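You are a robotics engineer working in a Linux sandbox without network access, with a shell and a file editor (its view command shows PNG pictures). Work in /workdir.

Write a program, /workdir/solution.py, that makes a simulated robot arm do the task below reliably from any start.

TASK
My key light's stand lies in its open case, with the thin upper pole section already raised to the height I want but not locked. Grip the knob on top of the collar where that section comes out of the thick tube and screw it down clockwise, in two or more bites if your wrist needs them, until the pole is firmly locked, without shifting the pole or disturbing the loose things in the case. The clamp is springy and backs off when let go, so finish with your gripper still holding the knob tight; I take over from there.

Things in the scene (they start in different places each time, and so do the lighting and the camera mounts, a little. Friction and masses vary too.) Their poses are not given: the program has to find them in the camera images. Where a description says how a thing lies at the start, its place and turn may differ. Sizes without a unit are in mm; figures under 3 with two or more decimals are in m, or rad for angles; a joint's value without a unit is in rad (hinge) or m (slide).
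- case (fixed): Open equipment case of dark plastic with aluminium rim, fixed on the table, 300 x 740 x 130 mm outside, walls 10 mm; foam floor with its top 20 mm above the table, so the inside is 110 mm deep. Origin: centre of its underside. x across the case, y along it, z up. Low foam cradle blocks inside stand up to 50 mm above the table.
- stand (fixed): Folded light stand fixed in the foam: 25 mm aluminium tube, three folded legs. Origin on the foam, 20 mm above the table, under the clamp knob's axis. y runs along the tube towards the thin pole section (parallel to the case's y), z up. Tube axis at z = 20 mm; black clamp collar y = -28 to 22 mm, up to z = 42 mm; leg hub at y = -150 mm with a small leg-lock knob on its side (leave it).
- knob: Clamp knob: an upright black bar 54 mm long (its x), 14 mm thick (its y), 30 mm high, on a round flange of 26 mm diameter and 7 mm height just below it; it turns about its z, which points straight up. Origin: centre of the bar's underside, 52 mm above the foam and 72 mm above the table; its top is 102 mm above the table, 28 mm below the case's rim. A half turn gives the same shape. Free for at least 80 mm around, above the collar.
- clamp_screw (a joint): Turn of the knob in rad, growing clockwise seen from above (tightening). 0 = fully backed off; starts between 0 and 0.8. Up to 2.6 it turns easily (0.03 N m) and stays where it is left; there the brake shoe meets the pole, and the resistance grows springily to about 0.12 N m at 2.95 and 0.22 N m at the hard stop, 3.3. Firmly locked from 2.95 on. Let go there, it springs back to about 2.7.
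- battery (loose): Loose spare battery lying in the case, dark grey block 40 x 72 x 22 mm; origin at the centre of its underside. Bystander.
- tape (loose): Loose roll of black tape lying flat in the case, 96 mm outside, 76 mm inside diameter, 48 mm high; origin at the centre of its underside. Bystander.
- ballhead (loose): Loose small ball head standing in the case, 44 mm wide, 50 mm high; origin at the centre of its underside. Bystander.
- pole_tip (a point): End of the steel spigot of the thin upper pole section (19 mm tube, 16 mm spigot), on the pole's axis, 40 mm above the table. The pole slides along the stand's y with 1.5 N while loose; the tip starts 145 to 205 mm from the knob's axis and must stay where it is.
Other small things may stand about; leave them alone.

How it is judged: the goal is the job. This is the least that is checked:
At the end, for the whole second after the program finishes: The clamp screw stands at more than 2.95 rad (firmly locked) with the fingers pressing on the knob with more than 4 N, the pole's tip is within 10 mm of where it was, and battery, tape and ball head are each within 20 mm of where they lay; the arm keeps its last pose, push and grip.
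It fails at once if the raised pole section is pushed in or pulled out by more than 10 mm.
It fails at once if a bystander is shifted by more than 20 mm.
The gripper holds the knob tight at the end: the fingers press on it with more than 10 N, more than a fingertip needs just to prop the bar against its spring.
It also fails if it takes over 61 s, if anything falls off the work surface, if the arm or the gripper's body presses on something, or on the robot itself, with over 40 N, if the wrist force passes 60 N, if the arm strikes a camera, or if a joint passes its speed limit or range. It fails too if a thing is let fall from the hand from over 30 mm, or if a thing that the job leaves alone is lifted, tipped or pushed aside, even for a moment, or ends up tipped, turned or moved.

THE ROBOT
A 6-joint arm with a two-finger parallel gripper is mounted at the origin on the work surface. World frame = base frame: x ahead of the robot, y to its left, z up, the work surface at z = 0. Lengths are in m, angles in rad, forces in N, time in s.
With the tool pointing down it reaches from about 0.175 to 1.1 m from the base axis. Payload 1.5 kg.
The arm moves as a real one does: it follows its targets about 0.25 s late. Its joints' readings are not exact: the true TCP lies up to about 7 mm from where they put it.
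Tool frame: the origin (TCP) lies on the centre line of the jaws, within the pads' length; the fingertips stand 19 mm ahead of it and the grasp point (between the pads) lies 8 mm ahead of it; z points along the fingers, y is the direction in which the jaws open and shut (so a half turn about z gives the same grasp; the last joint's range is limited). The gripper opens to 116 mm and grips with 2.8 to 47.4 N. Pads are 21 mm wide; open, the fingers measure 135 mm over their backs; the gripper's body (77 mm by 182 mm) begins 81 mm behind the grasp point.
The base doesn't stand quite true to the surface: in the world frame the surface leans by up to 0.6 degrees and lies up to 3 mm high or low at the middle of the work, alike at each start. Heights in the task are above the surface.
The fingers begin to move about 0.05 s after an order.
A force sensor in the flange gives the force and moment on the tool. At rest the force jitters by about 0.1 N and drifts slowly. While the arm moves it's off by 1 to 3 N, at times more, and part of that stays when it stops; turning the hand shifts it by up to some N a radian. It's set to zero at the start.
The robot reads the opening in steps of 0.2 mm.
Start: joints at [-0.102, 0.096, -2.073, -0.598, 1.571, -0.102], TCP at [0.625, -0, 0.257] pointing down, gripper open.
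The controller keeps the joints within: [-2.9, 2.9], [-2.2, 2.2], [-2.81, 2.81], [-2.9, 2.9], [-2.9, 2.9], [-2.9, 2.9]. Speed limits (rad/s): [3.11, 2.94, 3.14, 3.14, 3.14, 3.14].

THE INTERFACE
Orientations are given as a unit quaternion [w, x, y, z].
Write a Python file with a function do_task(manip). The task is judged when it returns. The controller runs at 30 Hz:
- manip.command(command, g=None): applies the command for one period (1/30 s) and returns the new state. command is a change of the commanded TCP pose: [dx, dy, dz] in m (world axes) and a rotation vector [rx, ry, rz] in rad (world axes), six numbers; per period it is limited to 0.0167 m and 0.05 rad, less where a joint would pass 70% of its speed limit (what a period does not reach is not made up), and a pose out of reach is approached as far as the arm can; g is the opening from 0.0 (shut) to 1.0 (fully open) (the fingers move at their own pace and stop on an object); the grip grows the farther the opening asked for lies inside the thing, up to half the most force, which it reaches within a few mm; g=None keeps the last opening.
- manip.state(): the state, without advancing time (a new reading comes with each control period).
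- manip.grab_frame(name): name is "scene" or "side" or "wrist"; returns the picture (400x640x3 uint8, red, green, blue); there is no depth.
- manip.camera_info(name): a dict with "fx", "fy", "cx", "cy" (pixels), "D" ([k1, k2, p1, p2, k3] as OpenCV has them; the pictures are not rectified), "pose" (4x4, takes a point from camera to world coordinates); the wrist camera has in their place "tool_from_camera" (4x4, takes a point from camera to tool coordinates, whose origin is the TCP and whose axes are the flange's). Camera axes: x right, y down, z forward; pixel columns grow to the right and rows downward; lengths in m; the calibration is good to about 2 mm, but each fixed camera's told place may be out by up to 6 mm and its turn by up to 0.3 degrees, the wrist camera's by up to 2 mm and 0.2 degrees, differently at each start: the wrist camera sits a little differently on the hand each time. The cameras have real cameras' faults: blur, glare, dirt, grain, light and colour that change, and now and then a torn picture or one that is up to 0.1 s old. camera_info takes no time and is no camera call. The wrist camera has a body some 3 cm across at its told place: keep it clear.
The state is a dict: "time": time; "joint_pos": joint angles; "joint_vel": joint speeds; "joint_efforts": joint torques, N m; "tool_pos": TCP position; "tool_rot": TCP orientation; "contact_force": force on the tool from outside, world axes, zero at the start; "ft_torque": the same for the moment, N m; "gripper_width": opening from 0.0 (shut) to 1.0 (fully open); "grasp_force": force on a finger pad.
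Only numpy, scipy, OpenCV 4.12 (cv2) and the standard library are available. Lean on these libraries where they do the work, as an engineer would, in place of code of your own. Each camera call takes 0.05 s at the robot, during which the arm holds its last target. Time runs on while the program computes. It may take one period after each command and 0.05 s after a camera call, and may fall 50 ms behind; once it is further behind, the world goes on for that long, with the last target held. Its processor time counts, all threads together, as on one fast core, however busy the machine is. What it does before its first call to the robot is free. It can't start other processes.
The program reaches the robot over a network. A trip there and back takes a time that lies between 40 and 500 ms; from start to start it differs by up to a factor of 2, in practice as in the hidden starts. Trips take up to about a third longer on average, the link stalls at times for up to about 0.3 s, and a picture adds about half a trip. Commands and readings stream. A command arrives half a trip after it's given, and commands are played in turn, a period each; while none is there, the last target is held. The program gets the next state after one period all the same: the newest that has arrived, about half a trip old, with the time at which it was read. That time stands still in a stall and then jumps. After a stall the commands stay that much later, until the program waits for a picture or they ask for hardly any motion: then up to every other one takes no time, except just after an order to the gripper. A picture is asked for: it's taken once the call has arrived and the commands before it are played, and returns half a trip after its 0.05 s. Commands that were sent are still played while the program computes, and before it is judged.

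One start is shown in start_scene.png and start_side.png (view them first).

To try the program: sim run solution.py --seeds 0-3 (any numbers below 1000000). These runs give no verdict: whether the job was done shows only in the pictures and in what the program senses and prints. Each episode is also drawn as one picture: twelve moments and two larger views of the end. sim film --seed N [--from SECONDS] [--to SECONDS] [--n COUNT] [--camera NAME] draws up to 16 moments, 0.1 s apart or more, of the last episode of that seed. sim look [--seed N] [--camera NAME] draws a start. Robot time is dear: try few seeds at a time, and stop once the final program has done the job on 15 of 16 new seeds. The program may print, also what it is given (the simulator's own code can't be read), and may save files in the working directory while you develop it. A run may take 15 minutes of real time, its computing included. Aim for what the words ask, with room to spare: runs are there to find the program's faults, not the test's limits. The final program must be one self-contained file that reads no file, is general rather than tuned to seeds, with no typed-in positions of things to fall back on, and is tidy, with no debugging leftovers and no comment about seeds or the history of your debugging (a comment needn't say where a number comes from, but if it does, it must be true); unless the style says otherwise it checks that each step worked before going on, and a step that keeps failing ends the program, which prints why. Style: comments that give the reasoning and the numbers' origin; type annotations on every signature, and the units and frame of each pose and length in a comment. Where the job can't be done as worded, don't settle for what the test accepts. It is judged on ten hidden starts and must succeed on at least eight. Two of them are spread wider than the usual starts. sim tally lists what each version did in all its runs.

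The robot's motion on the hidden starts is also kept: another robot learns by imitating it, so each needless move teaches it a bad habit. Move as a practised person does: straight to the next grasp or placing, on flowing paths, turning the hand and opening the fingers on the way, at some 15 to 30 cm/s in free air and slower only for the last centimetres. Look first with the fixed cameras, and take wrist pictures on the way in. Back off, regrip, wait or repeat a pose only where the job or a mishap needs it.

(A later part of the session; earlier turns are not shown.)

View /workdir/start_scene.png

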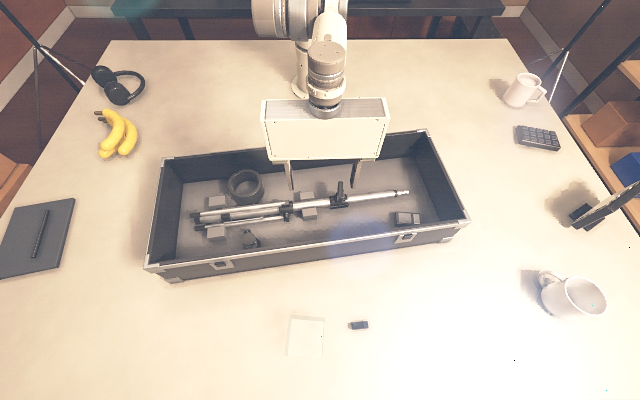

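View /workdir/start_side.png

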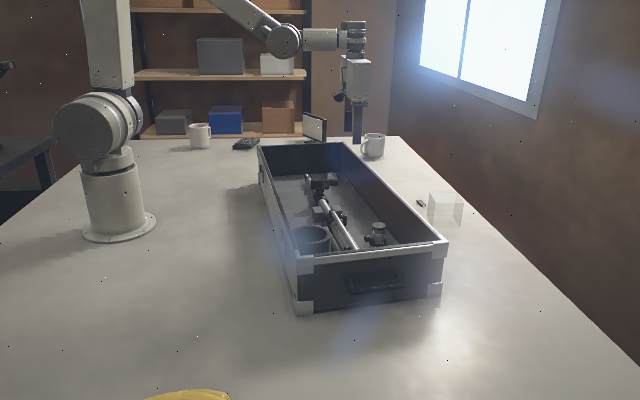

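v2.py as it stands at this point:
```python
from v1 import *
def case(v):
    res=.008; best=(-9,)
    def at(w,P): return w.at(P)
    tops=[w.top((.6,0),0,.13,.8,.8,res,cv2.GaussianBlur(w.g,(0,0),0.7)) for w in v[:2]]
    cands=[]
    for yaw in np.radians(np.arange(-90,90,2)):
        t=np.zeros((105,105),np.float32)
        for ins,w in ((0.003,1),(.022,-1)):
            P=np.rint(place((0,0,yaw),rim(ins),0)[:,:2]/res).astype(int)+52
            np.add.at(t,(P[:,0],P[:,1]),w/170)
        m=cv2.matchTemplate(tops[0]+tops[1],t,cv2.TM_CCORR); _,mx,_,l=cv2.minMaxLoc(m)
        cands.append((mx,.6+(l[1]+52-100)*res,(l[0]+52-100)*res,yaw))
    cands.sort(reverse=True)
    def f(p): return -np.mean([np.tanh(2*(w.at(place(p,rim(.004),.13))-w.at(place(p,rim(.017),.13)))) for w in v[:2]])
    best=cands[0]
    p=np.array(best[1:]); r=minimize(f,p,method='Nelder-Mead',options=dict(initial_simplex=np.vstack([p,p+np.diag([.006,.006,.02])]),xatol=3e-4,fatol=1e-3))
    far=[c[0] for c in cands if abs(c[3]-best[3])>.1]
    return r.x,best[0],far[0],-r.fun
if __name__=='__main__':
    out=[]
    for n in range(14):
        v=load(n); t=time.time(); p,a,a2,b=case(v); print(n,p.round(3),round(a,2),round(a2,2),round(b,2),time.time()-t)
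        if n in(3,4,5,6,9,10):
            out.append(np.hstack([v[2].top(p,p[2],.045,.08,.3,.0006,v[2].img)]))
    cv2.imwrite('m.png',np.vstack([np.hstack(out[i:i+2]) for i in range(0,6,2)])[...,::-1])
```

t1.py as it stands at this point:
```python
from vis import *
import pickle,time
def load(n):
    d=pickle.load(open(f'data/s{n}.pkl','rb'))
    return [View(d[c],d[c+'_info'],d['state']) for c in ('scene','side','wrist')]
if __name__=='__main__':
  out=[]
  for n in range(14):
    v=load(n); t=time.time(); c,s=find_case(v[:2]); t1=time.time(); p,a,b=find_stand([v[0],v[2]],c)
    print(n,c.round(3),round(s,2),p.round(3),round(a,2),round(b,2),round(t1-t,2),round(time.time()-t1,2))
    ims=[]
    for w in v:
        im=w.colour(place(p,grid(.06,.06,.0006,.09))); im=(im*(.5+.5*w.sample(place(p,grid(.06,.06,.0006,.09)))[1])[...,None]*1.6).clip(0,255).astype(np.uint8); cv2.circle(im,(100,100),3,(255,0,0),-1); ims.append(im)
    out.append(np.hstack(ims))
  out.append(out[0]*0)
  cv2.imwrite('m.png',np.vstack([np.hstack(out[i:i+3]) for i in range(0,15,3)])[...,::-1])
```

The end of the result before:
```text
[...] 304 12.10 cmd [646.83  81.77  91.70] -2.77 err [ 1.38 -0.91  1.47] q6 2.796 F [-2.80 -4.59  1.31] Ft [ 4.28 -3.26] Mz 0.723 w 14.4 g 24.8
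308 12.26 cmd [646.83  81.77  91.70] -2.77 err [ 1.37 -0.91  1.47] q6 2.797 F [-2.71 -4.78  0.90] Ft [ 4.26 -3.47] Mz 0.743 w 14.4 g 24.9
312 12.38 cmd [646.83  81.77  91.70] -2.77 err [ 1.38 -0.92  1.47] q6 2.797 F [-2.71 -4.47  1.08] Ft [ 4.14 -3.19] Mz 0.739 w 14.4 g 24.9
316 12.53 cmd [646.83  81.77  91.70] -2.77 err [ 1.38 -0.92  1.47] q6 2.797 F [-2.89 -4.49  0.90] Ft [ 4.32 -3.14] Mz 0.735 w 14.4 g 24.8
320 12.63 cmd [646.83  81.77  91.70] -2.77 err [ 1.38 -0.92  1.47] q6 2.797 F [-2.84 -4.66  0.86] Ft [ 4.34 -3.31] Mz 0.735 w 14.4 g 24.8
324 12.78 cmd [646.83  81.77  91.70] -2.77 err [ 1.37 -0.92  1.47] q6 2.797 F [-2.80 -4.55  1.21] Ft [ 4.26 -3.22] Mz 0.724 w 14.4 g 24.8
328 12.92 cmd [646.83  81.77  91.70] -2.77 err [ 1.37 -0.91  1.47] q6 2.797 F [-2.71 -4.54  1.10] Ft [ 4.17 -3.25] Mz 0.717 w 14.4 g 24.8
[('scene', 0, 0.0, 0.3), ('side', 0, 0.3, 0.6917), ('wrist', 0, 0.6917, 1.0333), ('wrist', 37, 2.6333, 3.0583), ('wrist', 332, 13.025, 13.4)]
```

```bash
cd /workdir; python3 - <<'E'
import pickle,cv2,numpy as np
F=pickle.load(open(f'data/b9.pkl','rb'))['frames']
cv2.imwrite('m.png',cv2.resize(np.vstack([F[3][1],F[4][1]]),None,fx=1.8,fy=1.8,interpolation=cv2.INTER_CUBIC)[...,::-1])
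E
ls -t pics | head -3
```

View /workdir/m.png

View /workdir/pics/film_18_9.png

```text
film_18_9.png
film_18_3.png
film_16_9.png
```

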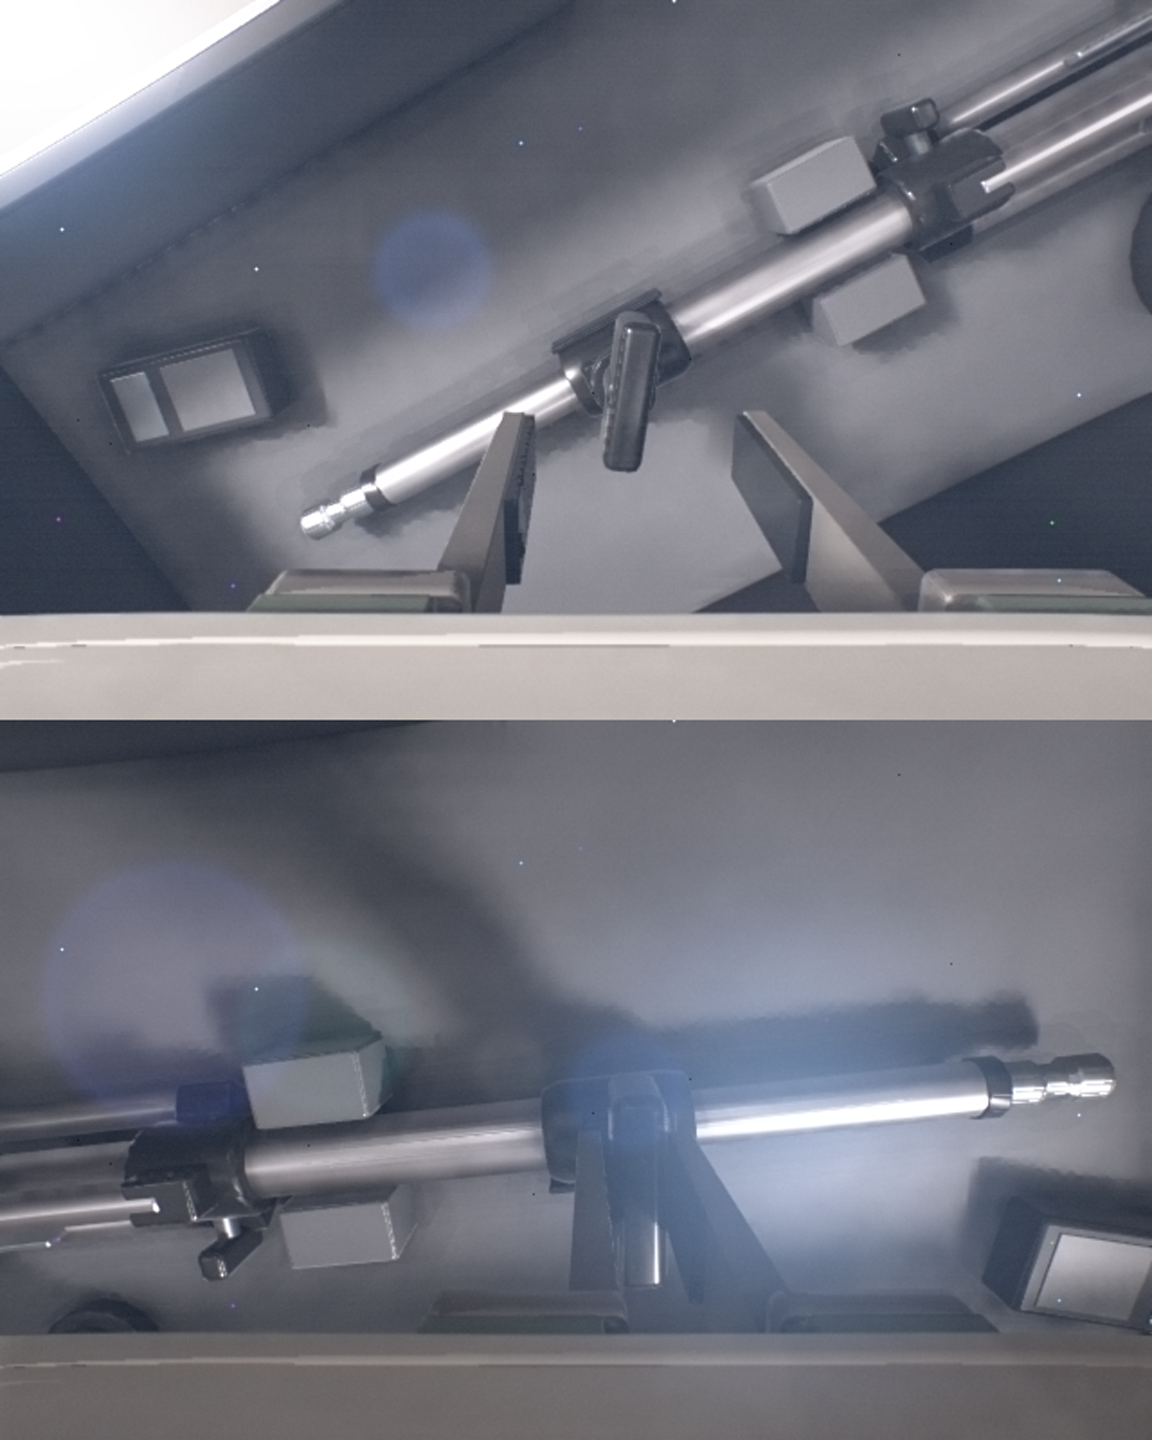

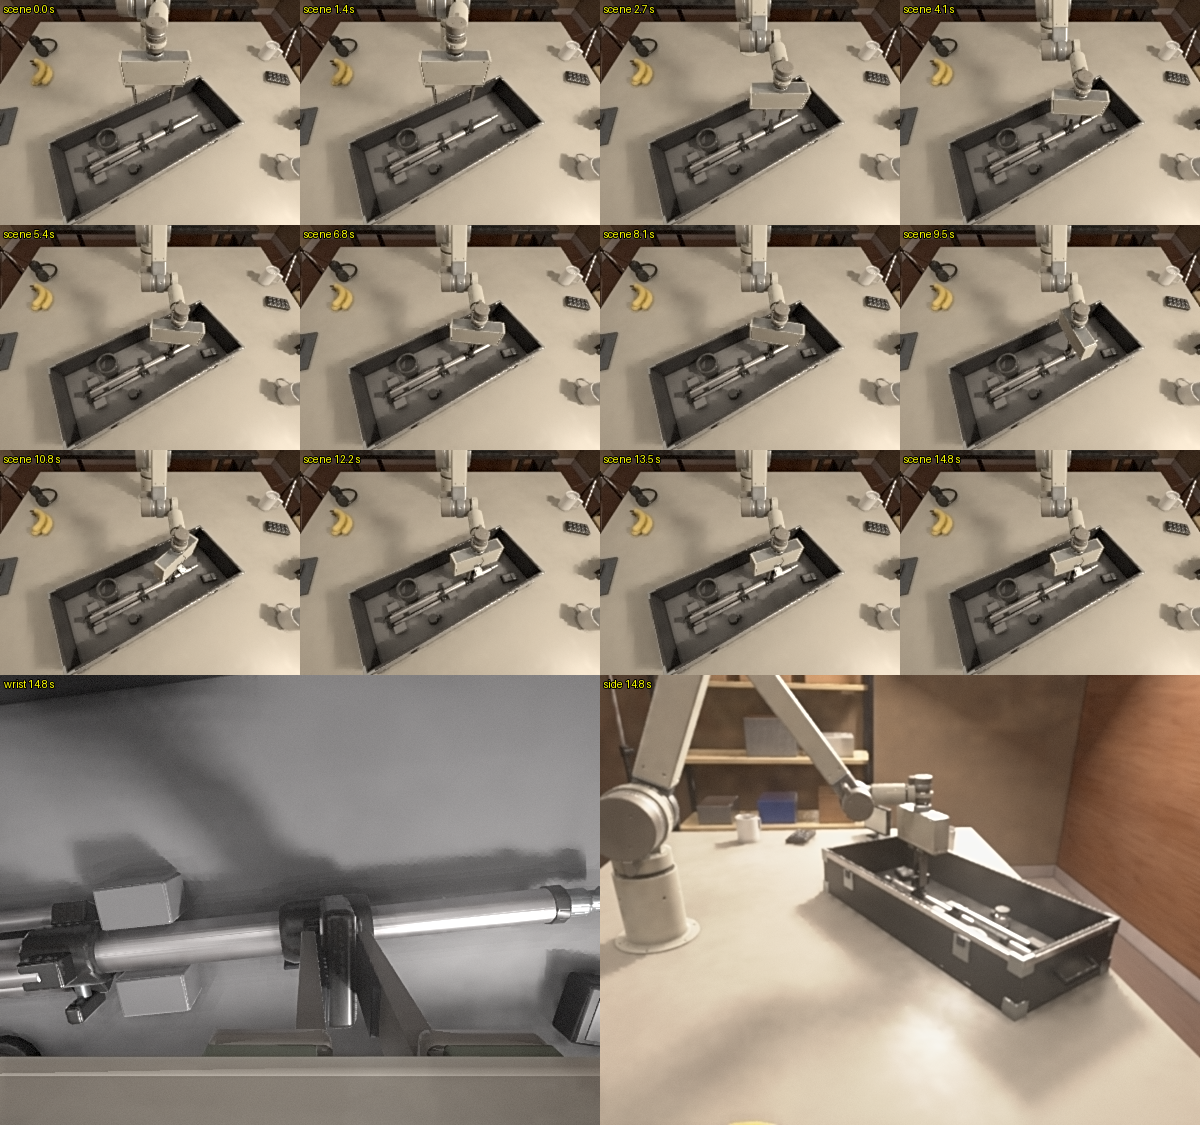

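```bash
cd /workdir; cat > solution.py <<'E'
"""Lock the light stand's pole by screwing its clamp knob down, and keep holding it.

1. Find the case, the stand in it and the knob's bar from where the arm starts.
2. Swing to just above the bar, with the wrist wound back far enough for the whole turn
   if its range allows, and measure the bar against the finger pads in a wrist picture.
3. Run the knob down in a loose grip (two bites if the wrist needs them), squeeze as the
   brake shoe bites, and confirm the lock from the moment felt at the flange.

Units are m, rad, N, N m and s. The world frame is the robot's base frame. A heading is a
turn about world z, anticlockwise seen from above, so tightening lowers it.
"""
from __future__ import annotations

from itertools import product
from typing import Any, Callable

import cv2
import numpy as np
from scipy.optimize import minimize
from scipy.spatial.transform import Rotation

Array = np.ndarray
State = dict[str, Any]

# The things, from the task description (m; heights above the table).
CASE_HALF = (0.150, 0.370)            # outside, across and along the case
RIM_Z = 0.130
TUBE_Z = 0.045                        # between the tube's axis (0.040) and its top
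BAR_SIZE = (0.054, 0.014, 0.030)
BAR_TOP = 0.102
BAR_ROUNDING = 0.003                  # edge radius, measured in wrist pictures

# The screw (rad). At 0 the bar stands square to the tube: seen so in pictures, and borne out
# by where the brake bites. The angle can therefore be read from the bar's heading.
SCREW_STARTS = np.arange(-0.1, 0.95, 0.05)   # the given 0 to 0.8, and a little more
SCREW_BITES = 2.6
SCREW_LOCKED = 2.95
SCREW_GOAL = 3.16                     # about midway from locked to the hard stop at 3.3
SCREW_SQUEEZE = 2.7                   # commanded angle; the lagging hand is then near 2.5

# The robot.
PERIOD = 1 / 30
FULL_OPENING = 0.116
FINGERTIP = 0.019                     # along tool z from the TCP
WRIST_LIMIT = 2.85                    # the last joint's 2.9, less a margin
SERVO_OFFSET = np.array([0.00045, 0.0, 0.0008])  # world; measured TCP reading minus command

# The motion.
TRAVEL_SPEED = 0.25
DESCENT_SPEED = 0.10
SWING_RATE = 1.45                     # just under the 0.05 rad a period the controller takes
SCREW_RATE = 1.2
LOOK_Z = BAR_TOP + FINGERTIP + 0.030  # TCP height with the fingertips 30 mm above the bar
GRIP_DEPTH = 0.019                    # fingertips below the bar's top: 11 mm above the flange
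APPROACH_OPENING = 0.058              # the pads stand clear of the bar in the wrist picture
CLEAR_OPENING = 0.072                 # the bar's 56 mm diagonal and 8 mm each side
# The arm is stiff (7 N/mm sideways, over 50 N/mm radially, measured) and its big joints stick
# on small corrections, so a tight grip 1 mm off the knob's axis jams within a quarter turn.
# With 2 mm of play the pads' edges still drive the bar, and it slides to suit.
LOOSE_OPENING = BAR_SIZE[1] + 0.002
YIELD_FORCE = 7.0                     # above the sensor's drift over half a turn of the hand
FORCE_LIMIT = 40.0                    # two thirds of the wrist force allowed
TRIES = 3


class StepFailed(Exception):
    """A step did not work; the message says why."""


# ---------------------------------------------------------------- geometry

def tool_pose(state: State) -> Array:
    """4x4, tool frame to world frame (m)."""
    pose = np.eye(4)
    pose[:3, :3] = Rotation.from_quat(state["tool_rot"], scalar_first=True).as_matrix()
    pose[:3, 3] = state["tool_pos"]
    return pose


def transform(pose: Array, points: Array) -> Array:
    """Apply a 4x4 pose to (..., 3) points (m)."""
    return points @ pose[:3, :3].T + pose[:3, 3]


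def place(spot: Array, points: Array) -> Array:
    """World points (m) of (..., 3) points on a thing at spot = world (x, y, heading)."""
    c, s = np.cos(spot[2]), np.sin(spot[2])
    return points @ np.array([[c, s, 0], [-s, c, 0], [0, 0, 1]]) + (spot[0], spot[1], 0)


def box(low: tuple[float, ...], high: tuple[float, ...]) -> Array:
    """The eight corners of a box, in the frame and unit of its bounds."""
    return np.array(list(product(*zip(low, high))))


def grid(half_x: float, half_y: float, step: float, z: float) -> Array:
    """(rows along x, columns along y, 3) points of a level grid about the origin (m)."""
    nx, ny = round(half_x / step), round(half_y / step)
    x, y = np.mgrid[-nx:nx + 1, -ny:ny + 1] * step
    return np.stack([x, y, np.full_like(x, z)], axis=-1)


def polish(score: Callable[[Array], float], start: Array,
           steps: tuple[float, ...]) -> tuple[float, Array]:
    """Climb to the nearest peak of score: (its height, its place). steps set each axis' scale."""
    n = len(start)
    result = minimize(lambda u: -score(start + u * steps), np.zeros(n), method="Nelder-Mead",
                      options={"initial_simplex": np.eye(n + 1, n, -1), "xatol": 0.03,
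                               "fatol": 1e-3})
    return -result.fun, start + result.x * steps


# ---------------------------------------------------------------- pictures

class View:
    """One picture, with the camera's pose and the hand's when it was taken."""

    def __init__(self, image: Array, info: dict[str, Any], state: State) -> None:
        self.info = info
        self.tool = tool_pose(state)
        self.half_opening = state["gripper_width"] * FULL_OPENING / 2
        # 4x4, camera frame to world frame (m).
        self.pose = info["pose"] if "pose" in info else self.tool @ info["tool_from_camera"]
        # Both forms of the picture give contrast as a ratio, so the light's level drops out;
        # the 12 grey levels added keep the grain in black areas from counting as contrast.
        grey = cv2.cvtColor(image, cv2.COLOR_RGB2GRAY).astype(np.float32)
        grey = cv2.GaussianBlur(grey, (0, 0), 0.7)
        self.shade = np.log(grey + 12)                                  # for areas
        self.relief = grey / (cv2.GaussianBlur(grey, (0, 0), 8) + 12)   # for exact edges
        self.clear = self._unhidden()

    def _unhidden(self) -> Array:
        """1 where the picture shows the scene, 0 where the gripper is in the way."""
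        clear = np.ones_like(self.shade)
        finger = box((-0.012, self.half_opening - 0.002, -0.073),
                     (0.012, self.half_opening + 0.013, 0.021))         # tool frame
        parts = [finger, finger * (1, -1, 1)]
        if "pose" in self.info:
            parts.append(box((-0.039, -0.091, -0.170), (0.039, 0.091, -0.073)))
        else:
            clear[330:] = 0               # the gripper's body fills the wrist picture's foot
        for part in parts:
            corners = self.project(transform(self.tool, part)).astype(np.int32)
            cv2.fillConvexPoly(clear, cv2.convexHull(corners), 0)
        return clear

    def project(self, points: Array) -> Array:
        """Pixels (..., 2) of world points (m). These lenses have radial distortion only."""
        # cv2.projectPoints also works out Jacobians, which is too slow for whole plan views.
        local = (points - self.pose[:3, 3]) @ self.pose[:3, :3]
        xy = local[..., :2] / np.maximum(local[..., 2:], 0.01)
        r2 = np.minimum(np.sum(xy ** 2, axis=-1, keepdims=True), 4.0)
        k1, k2, _, _, k3 = self.info["D"]
        xy = xy * (1 + r2 * (k1 + r2 * (k2 + r2 * k3)))
        focal, centre = (self.info["fx"], self.info["fy"]), (self.info["cx"], self.info["cy"])
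        return (xy * focal + centre).astype(np.float32)

    def sample(self, points: Array) -> tuple[Array, Array]:
        """Shade and visibility at a list or grid of world points (m)."""
        pixels = self.project(points).reshape(-1, points.shape[-2], 2)
        shade = cv2.remap(self.shade, pixels, None, cv2.INTER_LINEAR,
                          borderMode=cv2.BORDER_REPLICATE)
        return shade, cv2.remap(self.clear, pixels, None, cv2.INTER_NEAREST)

    def edge_score(self, pixels: Array, normals: Array, masked: bool = True) -> Array:
        """How well each outline in pixels (outlines, points, 2) lies on edges; 0 is chance.

        Glossy black can be lighter or darker than what is behind it, so either sign counts.
        Contrast along the outline is taken off, which cancels grain and crossing edges.
        """
        pixels = pixels.reshape(-1, len(normals), 2)

        def contrast(direction: Array) -> Array:
            ahead = cv2.remap(self.relief, pixels + direction, None, cv2.INTER_LINEAR)
            behind = cv2.remap(self.relief, pixels - direction, None, cv2.INTER_LINEAR)
            return np.log1p(10 * np.abs(ahead - behind))

        score = contrast(normals) - contrast(square_to(normals))
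        if masked:
            score *= cv2.remap(self.clear, pixels, None, cv2.INTER_NEAREST)
        return score.mean(axis=1)


def square_to(vectors: Array) -> Array:
    """Unit vectors at right angles to (n, 2) pixel vectors."""
    turned = vectors[:, ::-1] * (1, -1)
    return (turned / np.linalg.norm(turned, axis=1, keepdims=True)).astype(np.float32)


def best_match(plan: Array, template: Array, points: Array) -> tuple[float, Array]:
    """Best score of a template on a plan view of points, and the point under its centre."""
    _, score, _, (column, row) = cv2.minMaxLoc(cv2.matchTemplate(plan, template, cv2.TM_CCORR))
    return score, points[row + template.shape[0] // 2, column + template.shape[1] // 2]


def rim_points(inset: float) -> Array:
    """Points round the case at rim height, inset from its outside (m, case frame)."""
    x, y = CASE_HALF[0] - inset, CASE_HALF[1] - inset
    sides = [(side * x, t, RIM_Z) for side in (-1, 1) for t in np.linspace(-0.34, 0.34, 60)]
    ends = [(t, end * y, RIM_Z) for end in (-1, 1) for t in np.linspace(-0.12, 0.12, 25)]
    return np.array(sides + ends)


def find_case(views: list[View]) -> tuple[float, Array]:
    """Score and world (x, y, heading) of the case: a bright rim with dark just inside it."""
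    step, half = 0.008, 52                # half the template, in cells: the case's half diagonal
    points = grid(0.8, 0.8, step, RIM_Z) + (0.6, 0, 0)     # all the table within the arm's reach
    plan = sum(view.sample(points)[0] for view in views)
    rim, inside = rim_points(0.003), rim_points(0.020)
    matches = []
    for heading in np.radians(np.arange(-90, 90, 2)):
        template = np.zeros((2 * half + 1, 2 * half + 1), np.float32)
        for ring, weight in ((rim, 1), (inside, -1)):
            cells = np.rint(place(np.array([0, 0, heading]), ring)[:, :2] / step).astype(int)
            np.add.at(template, tuple(cells.T + half), weight)
        score, centre = best_match(plan, template, points)
        matches.append((score, centre[0], centre[1], heading))

    def rim_contrast(spot: Array) -> float:
        return np.mean([np.tanh(2 * (view.sample(place(spot, rim))[0]
                                     - view.sample(place(spot, inside))[0])) for view in views])

    return polish(rim_contrast, np.array(max(matches)[1:]), (0.006, 0.006, 0.02))


def stand_template(step: float) -> Array:
    """Light and dark of the stand seen from above, about the knob's axis (stand frame, m)."""
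    points = grid(0.05, 0.36, step, 0.0)
    x, y = np.abs(points[..., 0]), points[..., 1]
    template = np.zeros(x.shape, np.float32)
    template[(x < 0.009) & (y > -0.130) & (y < 0.100)] = 1.0      # tube and pole
    template[(x < 0.012) & (y > -0.350) & (y < -0.170)] = 0.5     # folded legs
    template[(x < 0.017) & (y > -0.028) & (y < 0.022)] = -1.5     # collar
    template[(x < 0.020) & (y > -0.165) & (y < -0.130)] = -1.5    # leg hub
    template = cv2.GaussianBlur(template, (0, 0), 1)
    template -= cv2.GaussianBlur(template, (0, 0), 0.015 / step, borderType=cv2.BORDER_CONSTANT)
    return template / np.abs(template).sum()


def find_stand(views: list[View], case: Array) -> tuple[float, Array]:
    """Score and world (x, y, heading) of the stand, with its pole towards the case's +y."""
    step = 0.002
    # Legs (0.39 behind the knob) and pole (up to 0.205 ahead) fit between the end walls only
    # with the knob 0.03 to 0.155 ahead of the case's centre; the search is a little wider.
    points = place(case, grid(0.05 + 0.07, 0.36 + 0.09, step, TUBE_Z) + (0, 0.08, 0))
    plan, seen = 0.0, 0.0
    for view in views:
        shade, clear = view.sample(points)
        around = (cv2.GaussianBlur(shade * clear, (0, 0), 8)
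                  / (cv2.GaussianBlur(clear, (0, 0), 8) + 1e-3))
        plan, seen = plan + np.tanh(3 * (shade - around)) * clear, seen + clear
    score, centre = best_match(plan / np.maximum(seen, 1), stand_template(step), points)
    return score, np.array([centre[0], centre[1], case[2]])


def bar_outline(view: View, bar: Array) -> tuple[Array, Array]:
    """Pixels and normals round the bar's silhouette; bar = world (x, y, heading, top's z)."""
    # A rounded box is a smaller sharp one grown by the rounding, and so is its silhouette.
    x, y = BAR_SIZE[0] / 2 - BAR_ROUNDING, BAR_SIZE[1] / 2 - BAR_ROUNDING
    corners = place(bar, box((-x, -y, bar[3] - BAR_SIZE[2] + BAR_ROUNDING),
                             (x, y, bar[3] - BAR_ROUNDING)))
    pixels = view.project(corners)
    growth = BAR_ROUNDING * view.info["fx"] / ((corners - view.pose[:3, 3]) @ view.pose[:3, 2])
    hull = cv2.convexHull(pixels, returnPoints=False)[:, 0]
    loop = np.append(hull, hull[0])
    sides = np.diff(pixels[loop], axis=0)
    run = np.append(0, np.cumsum(np.linalg.norm(sides, axis=1)))
    along = np.linspace(0, run[-1], 102)[1:-1]
    normals = square_to(sides)[np.searchsorted(run, along) - 1]
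    u, v, grown = (np.interp(along, run, values[loop]) for values in (*pixels.T, growth))
    return (np.c_[u, v] + normals * grown[:, None]).astype(np.float32), normals


def scan_bar(view: View, stand: Array, reach: float, step: float) -> tuple[Array, Array]:
    """For each of SCREW_STARTS, the best score of the bar within reach (m) of the stand's
    origin, and the world point (m) of its top's centre there."""
    points = place(stand, grid(reach, reach, step, BAR_TOP)).reshape(-1, 3)
    # Over so short a way the outline only shifts in the picture.
    shifts = view.project(points) - view.project(np.array([stand[0], stand[1], BAR_TOP]))
    scores = []
    for screw in SCREW_STARTS:
        pixels, normals = bar_outline(view, np.append(stand - (0, 0, screw), BAR_TOP))
        scores.append(view.edge_score(pixels + shifts[:, None], normals))
    return np.max(scores, axis=1), points[np.argmax(scores, axis=1)]


def locate_knob(fixed: list[View], wrist: View) -> tuple[float, Array, float]:
    """From afar: a score, the stand's world (x, y, heading) and the screw's angle (rad)."""
    case_score, case = find_case(fixed)
    options = []
    for turn in (0, np.pi):               # the rim looks the same either way round
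        # The side camera looks too flatly for a plan view, but it does show the bar.
        stand_score, stand = find_stand([fixed[0], wrist], case + (0, 0, turn))
        # Each camera's own error can move the bar by 10 mm, so they share only its angle.
        scores = np.mean([scan_bar(view, stand, 0.012, 0.0015)[0] for view in (*fixed, wrist)],
                         axis=0)
        options.append((stand_score + scores.max(), stand, SCREW_STARTS[scores.argmax()]))
    _, stand, screw = max(options, key=lambda option: option[0])
    return case_score, stand, screw


def pad_edges(half_opening: float) -> tuple[Array, Array]:
    """Points on the fingers' edges that face the wrist camera, and the edges' directions
    (tool frame, m). The sizes are those that best fit wrist pictures."""
    x, tip, root = 0.0095, FINGERTIP, -0.0356
    face = half_opening - 0.0002
    back = face + 0.003
    edges = [((x, face, tip), (-x, face, tip), 12), ((x, face, tip), (x, back, tip), 3),
             ((x, back, tip), (x, back, root), 16), ((-x, face, tip), (-x, face, root), 16),
             ((x, back, root), (-x, back, root), 8), ((-x, face, root), (-x, back, root), 4),
             ((0.011, back, tip), (0.011, back + 0.005, tip), 6)]
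    points = np.vstack([np.linspace(a, b, n + 2)[1:-1] for a, b, n in edges])
    directions = np.vstack([np.tile(np.subtract(b, a), (n, 1)) for a, b, n in edges])
    mirror = (1, -1, 1)
    return np.vstack([points, points * mirror]), np.vstack([directions, directions * mirror])


def camera_shift(views: list[View]) -> tuple[float, Array]:
    """Score and the wrist camera's true place less its told one (tool frame, m), from the pads."""
    models = [(view, *pad_edges(view.half_opening)) for view in views]

    def fit(shift: Array) -> float:
        scores = []
        for view, points, directions in models:
            pixels = view.project(transform(view.tool, points - shift))
            ahead = view.project(transform(view.tool, points - shift + 0.1 * directions))
            scores.append(view.edge_score(pixels, square_to(ahead - pixels), masked=False)[0])
        return np.mean(scores)

    # The calibration and the mount can each be 2 mm out. Depth shows least, so it starts at 0.
    shifts = grid(0.004, 0.004, 0.001, 0.0).reshape(-1, 3)
    return polish(fit, max(shifts, key=fit), (0.0005, 0.0005, 0.001))


def measure_bar(view: View, stand: Array) -> tuple[float, Array]:
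    """From close by: score and the bar's world (x, y, heading, top's z)."""
    scores, points = scan_bar(view, stand, 0.018, 0.001)
    point, heading = points[scores.argmax()], stand[2] - SCREW_STARTS[scores.argmax()]

    def fit(bar: Array) -> float:
        # The bar's size in the picture gives its height, which the arm's and the table's errors
        # leave open by 10 mm; a weak pull to the given height settles a flat optimum.
        return view.edge_score(*bar_outline(view, bar))[0] - 0.5 * ((bar[3] - BAR_TOP) / 0.04) ** 2

    sight = (view.pose[:3, 3] - point) / (view.pose[2, 3] - point[2])
    starts = [np.insert(point + rise * sight, 2, heading) for rise in (-0.008, -0.002, 0.004)]
    return max((polish(fit, start, (0.0007, 0.0007, 0.02, 0.002)) for start in starts),
               key=lambda result: result[0])


# ---------------------------------------------------------------- the arm

def progress(cruise: float, rise: float, fall: float) -> Array:
    """Share of a move done after each period. cruise (s) is what it would take at full speed;
    the speed eases in over rise and out over fall (s)."""
    n = int(np.ceil(max(cruise + (rise + fall) / 2, rise + fall) / PERIOD))
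    t = (np.arange(n) + 0.5) * PERIOD
    speed = (np.sin(np.pi / 2 * np.minimum(t / rise, 1))
             * np.sin(np.pi / 2 * np.minimum(t[::-1] / fall, 1))) ** 2
    return np.cumsum(speed) / speed.sum()


class Arm:
    """The arm with its tool pointing down: a commanded TCP position (world, m) and heading."""

    def __init__(self, manip: Any) -> None:
        self.manip = manip
        self.state: State = manip.state()
        self.position = self.state["tool_pos"] - SERVO_OFFSET * 0
        x_axis = tool_pose(self.state)[:, 0]
        self.heading = float(np.arctan2(x_axis[1], x_axis[0]))
        self.tare = np.zeros(3)           # the force sensor's reading with nothing touched
        # With the tool down, heading + last joint - first joint is constant; and the TCP runs
        # at a fixed distance (m) beside the vertical plane that the first joint turns.
        joints, (x, y) = self.state["joint_pos"], self.position[:2]
        self._wrist_sum = self.heading + joints[5] - joints[0]
        self._beside = y * np.cos(joints[0]) - x * np.sin(joints[0])

    def wrist_at(self, position: Array, heading: float) -> float:
        """The last joint's angle (rad) for a TCP at a world position (m) and heading."""
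        x, y = position[:2]
        return self._wrist_sum - heading + np.arctan2(y, x) - np.arcsin(self._beside / np.hypot(x, y))

    def felt_heading(self) -> float:
        """The hand's heading (rad, unwrapped) in the newest reading."""
        joints = self.state["joint_pos"]
        return self._wrist_sum + joints[0] - joints[5]

    def force(self) -> Array:
        """Force on the tool (N, world axes)."""
        return self.state["contact_force"] - self.tare

    def opening(self) -> float:
        """Distance between the pads (m)."""
        return self.state["gripper_width"] * FULL_OPENING

    def step(self, position: Array, heading: float, opening: float | None = None) -> None:
        """One period towards a world position (m) and heading; opening in m, None to keep it."""
        command = [*(position - self.position), 0.0, 0.0, heading - self.heading]
        self.state = self.manip.command(command, None if opening is None else opening / FULL_OPENING)
        self.position, self.heading = position, heading

    def hold(self, seconds: float, opening: float | None = None) -> None:
        """Keep the commanded pose while the arm and the fingers catch up."""
        for _ in range(round(seconds / PERIOD)):
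            self.step(self.position, self.heading, opening)

    def glide(self, tcp: Array, heading: float, speed: float, opening: float | None = None) -> None:
        """Move through free air to a world TCP position (m) and heading in one arc that ends
        coming straight down, so that it clears the case's rim and the bar."""
        start, first, goal = self.position, self.heading, tcp - SERVO_OFFSET
        bend = np.append(goal[:2], (start[2] + goal[2]) / 2)
        cruise = max(np.linalg.norm(goal - start) / speed, abs(heading - first) / SWING_RATE)
        for u in progress(cruise, 0.3, 0.4):
            self.step((1 - u) ** 2 * start + 2 * u * (1 - u) * bend + u ** 2 * goal,
                      first + u * (heading - first), opening)
            if np.linalg.norm(self.force()) > 20:
                raise StepFailed("the hand met something on its way")

    def look(self, camera: str) -> View:
        """Take a picture with the named camera."""
        image = self.manip.grab_frame(camera)
        self.state = self.manip.state()
        return View(image, self.manip.camera_info(camera), self.state)


# ---------------------------------------------------------------- the job

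def choose_grip(arm: Arm, position: Array, bar_heading: float, turn: float, slack: float) -> float:
    """Hand heading (rad) to take the bar at a world position (m), given the turn still to make.

    Of the grips the wrist can reach with slack (rad) to spare, the nearest that leaves room
    for the whole turn; failing that the nearest, which means two bites.
    """
    grips = [bar_heading + k * np.pi for k in range(-3, 4)]
    grips = [h for h in grips if abs(arm.wrist_at(position, h)) < WRIST_LIMIT - slack]
    return min(grips, key=lambda h: (not fits(arm, position, h - turn), abs(h - arm.heading)))


def fits(arm: Arm, position: Array, last_heading: float) -> bool:
    """Whether the wrist reaches a last heading with 0.1 rad left for topping up."""
    return arm.wrist_at(position, last_heading) < WRIST_LIMIT - 0.1


def approach(arm: Arm) -> tuple[Array, float]:
    """Bring the open fingers above the bar. Returns the bar's world (x, y, heading, top's z)
    and the screw's angle (rad)."""
    fixed, first = [arm.look("scene"), arm.look("side")], arm.look("wrist")
    score, stand, screw = locate_knob(fixed, first)
    above = np.array([stand[0], stand[1], LOOK_Z])
    heading = choose_grip(arm, above, stand[2] - screw, SCREW_GOAL - screw, 0.05)
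    print("far", round(score, 2), stand.round(4), round(screw, 2), round(heading, 2))
    arm.glide(above, heading, TRAVEL_SPEED, APPROACH_OPENING)
    arm.hold(0.35)
    close = arm.look("wrist")
    pad_score, shift = camera_shift([first, close])
    close.pose[:3, 3] += close.tool[:3, :3] @ shift
    score, bar = measure_bar(close, stand)
    print("near", round(pad_score, 2), (shift * 1e3).round(2), round(score, 2), bar.round(4), round(stand[2] - bar[2], 2))
    return bar, stand[2] - bar[2]


def turn_knob(arm: Arm, angle: float, squeeze_after: float, log: list[tuple[float, float]]) -> None:
    """Turn the hand clockwise by angle (rad), squeezing once squeeze_after (rad) is commanded."""
    first = arm.heading
    last_bite = squeeze_after < angle
    for u in progress(angle / SCREW_RATE, 0.4, 1.2 if last_bite else 0.4):
        follow(arm, first - u * angle, 0.0 if u * angle > squeeze_after else LOOSE_OPENING)
        log.append((arm.felt_heading(), arm.state["ft_torque"][2]))


def follow(arm: Arm, heading: float, opening: float) -> None:
    position = arm.position
    if np.linalg.norm(arm.force()) > YIELD_FORCE:
        position = position + 0.1 * (arm.state["tool_pos"] - SERVO_OFFSET - position)
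    arm.step(position, heading, opening)
    if np.linalg.norm(arm.force()) > FORCE_LIMIT:
        arm.hold(0.3, APPROACH_OPENING)
        raise StepFailed("force")


def lock_pole(arm: Arm) -> None:
    bar, screw = approach(arm)
    grip = np.array([bar[0], bar[1], bar[3] + FINGERTIP - GRIP_DEPTH])
    heading = choose_grip(arm, grip, bar[2], SCREW_GOAL - screw, 0.0)
    arm.tare = arm.state["contact_force"]
    arm.glide(grip, heading, DESCENT_SPEED)
    arm.hold(0.4, LOOSE_OPENING)
    log: list[tuple[float, float]] = []
    if not fits(arm, grip, heading - (SCREW_GOAL - screw)):
        bite = (SCREW_GOAL - screw) / 2
        turn_knob(arm, bite, np.inf, log)
        screw += bite
        arm.hold(0.25)
        arm.hold(0.1, CLEAR_OPENING)
        arm.glide(arm.position + SERVO_OFFSET, arm.heading + np.pi, TRAVEL_SPEED)
        arm.tare = arm.state["contact_force"]
        arm.hold(0.5, LOOSE_OPENING)
    turn_knob(arm, SCREW_GOAL - screw, SCREW_SQUEEZE - screw, log)
    for _ in range(30):
        follow(arm, arm.heading, 0.0)
    print("end", arm.force().round(1), arm.state["ft_torque"][2], arm.opening(), arm.state["grasp_force"])


def do_task(manip: Any) -> None:
    """Lock the pole and return with the knob still held; print why if that fails."""
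    try:
        lock_pole(Arm(manip))
    except StepFailed as failure:
        print(f"Stopped: {failure}.")
E
cat > t5.py <<'E'
import solution as S,pickle,time,numpy as np
for n in range(14):
    d=pickle.load(open(f'data/s{n}.pkl','rb')); v=[S.View(d[c],d[c+'_info'],d['state']) for c in ('scene','side','wrist')]
    t=time.time(); r=S.locate_knob(v[:2],v[2]); t1=time.time(); c=S.camera_shift(v[2:]); print(n,round(r[0],2),r[1].round(3),round(r[2],2),round(t1-t,2),round(c[0],2),(c[1]*1e3).round(2),round(time.time()-t1,2))
E
python3 t5.py
```

```text
0 0.61 [0.508 0.09  0.089] 0.7 0.33 0.65 [ 3.11 -1.75 -0.16] 0.02
1 0.59 [0.66  0.166 0.356] 0.2 0.32 1.03 [ 1.07 -0.51  2.6 ] 0.02
2 0.7 [ 0.515  0.09  -0.081] 0.45 0.28 0.88 [ 1.76 -2.29  1.72] 0.02
3 0.71 [0.681 0.022 0.122] 0.65 0.28 0.76 [ 1.34 -1.51  1.48] 0.02
4 0.76 [ 0.627  0.008 -0.249] 0.75 0.27 1.13 [ 0.09 -2.01  0.46] 0.02
5 0.56 [ 0.613 -0.002 -0.406] 0.25 0.29 0.89 [-1.2  -2.34  1.49] 0.02
6 0.54 [ 0.614 -0.056 -0.211] 0.1 0.3 0.68 [ 0.3  -2.5   3.02] 0.02
7 0.71 [0.616 0.194 0.535] 0.25 0.3 1.26 [ 0.53 -1.58  2.25] 0.02
8 0.57 [ 0.537 -0.112 -0.213] 0.35 0.3 0.77 [ 0.9  -1.34  2.61] 0.02
9 0.77 [0.647 0.083 0.491] 0.65 0.29 1.07 [ 0.35 -2.83  2.83] 0.02
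10 0.57 [ 0.642 -0.115 -0.458] 0.7 0.29 1.18 [ 1.54 -0.78  0.89] 0.02
11 0.42 [ 0.456 -0.026 -0.284] 0.1 0.3 1.24 [ 1.83 -2.6   1.47] 0.02
12 0.65 [0.508 0.103 0.576] 0.8 0.28 0.91 [-0.33 -1.72  3.48] 0.02
13 0.6 [ 0.544 -0.186 -0.546] 0.45 0.27 1.18 [ 0.3  -2.88  3.07] 0.02
```

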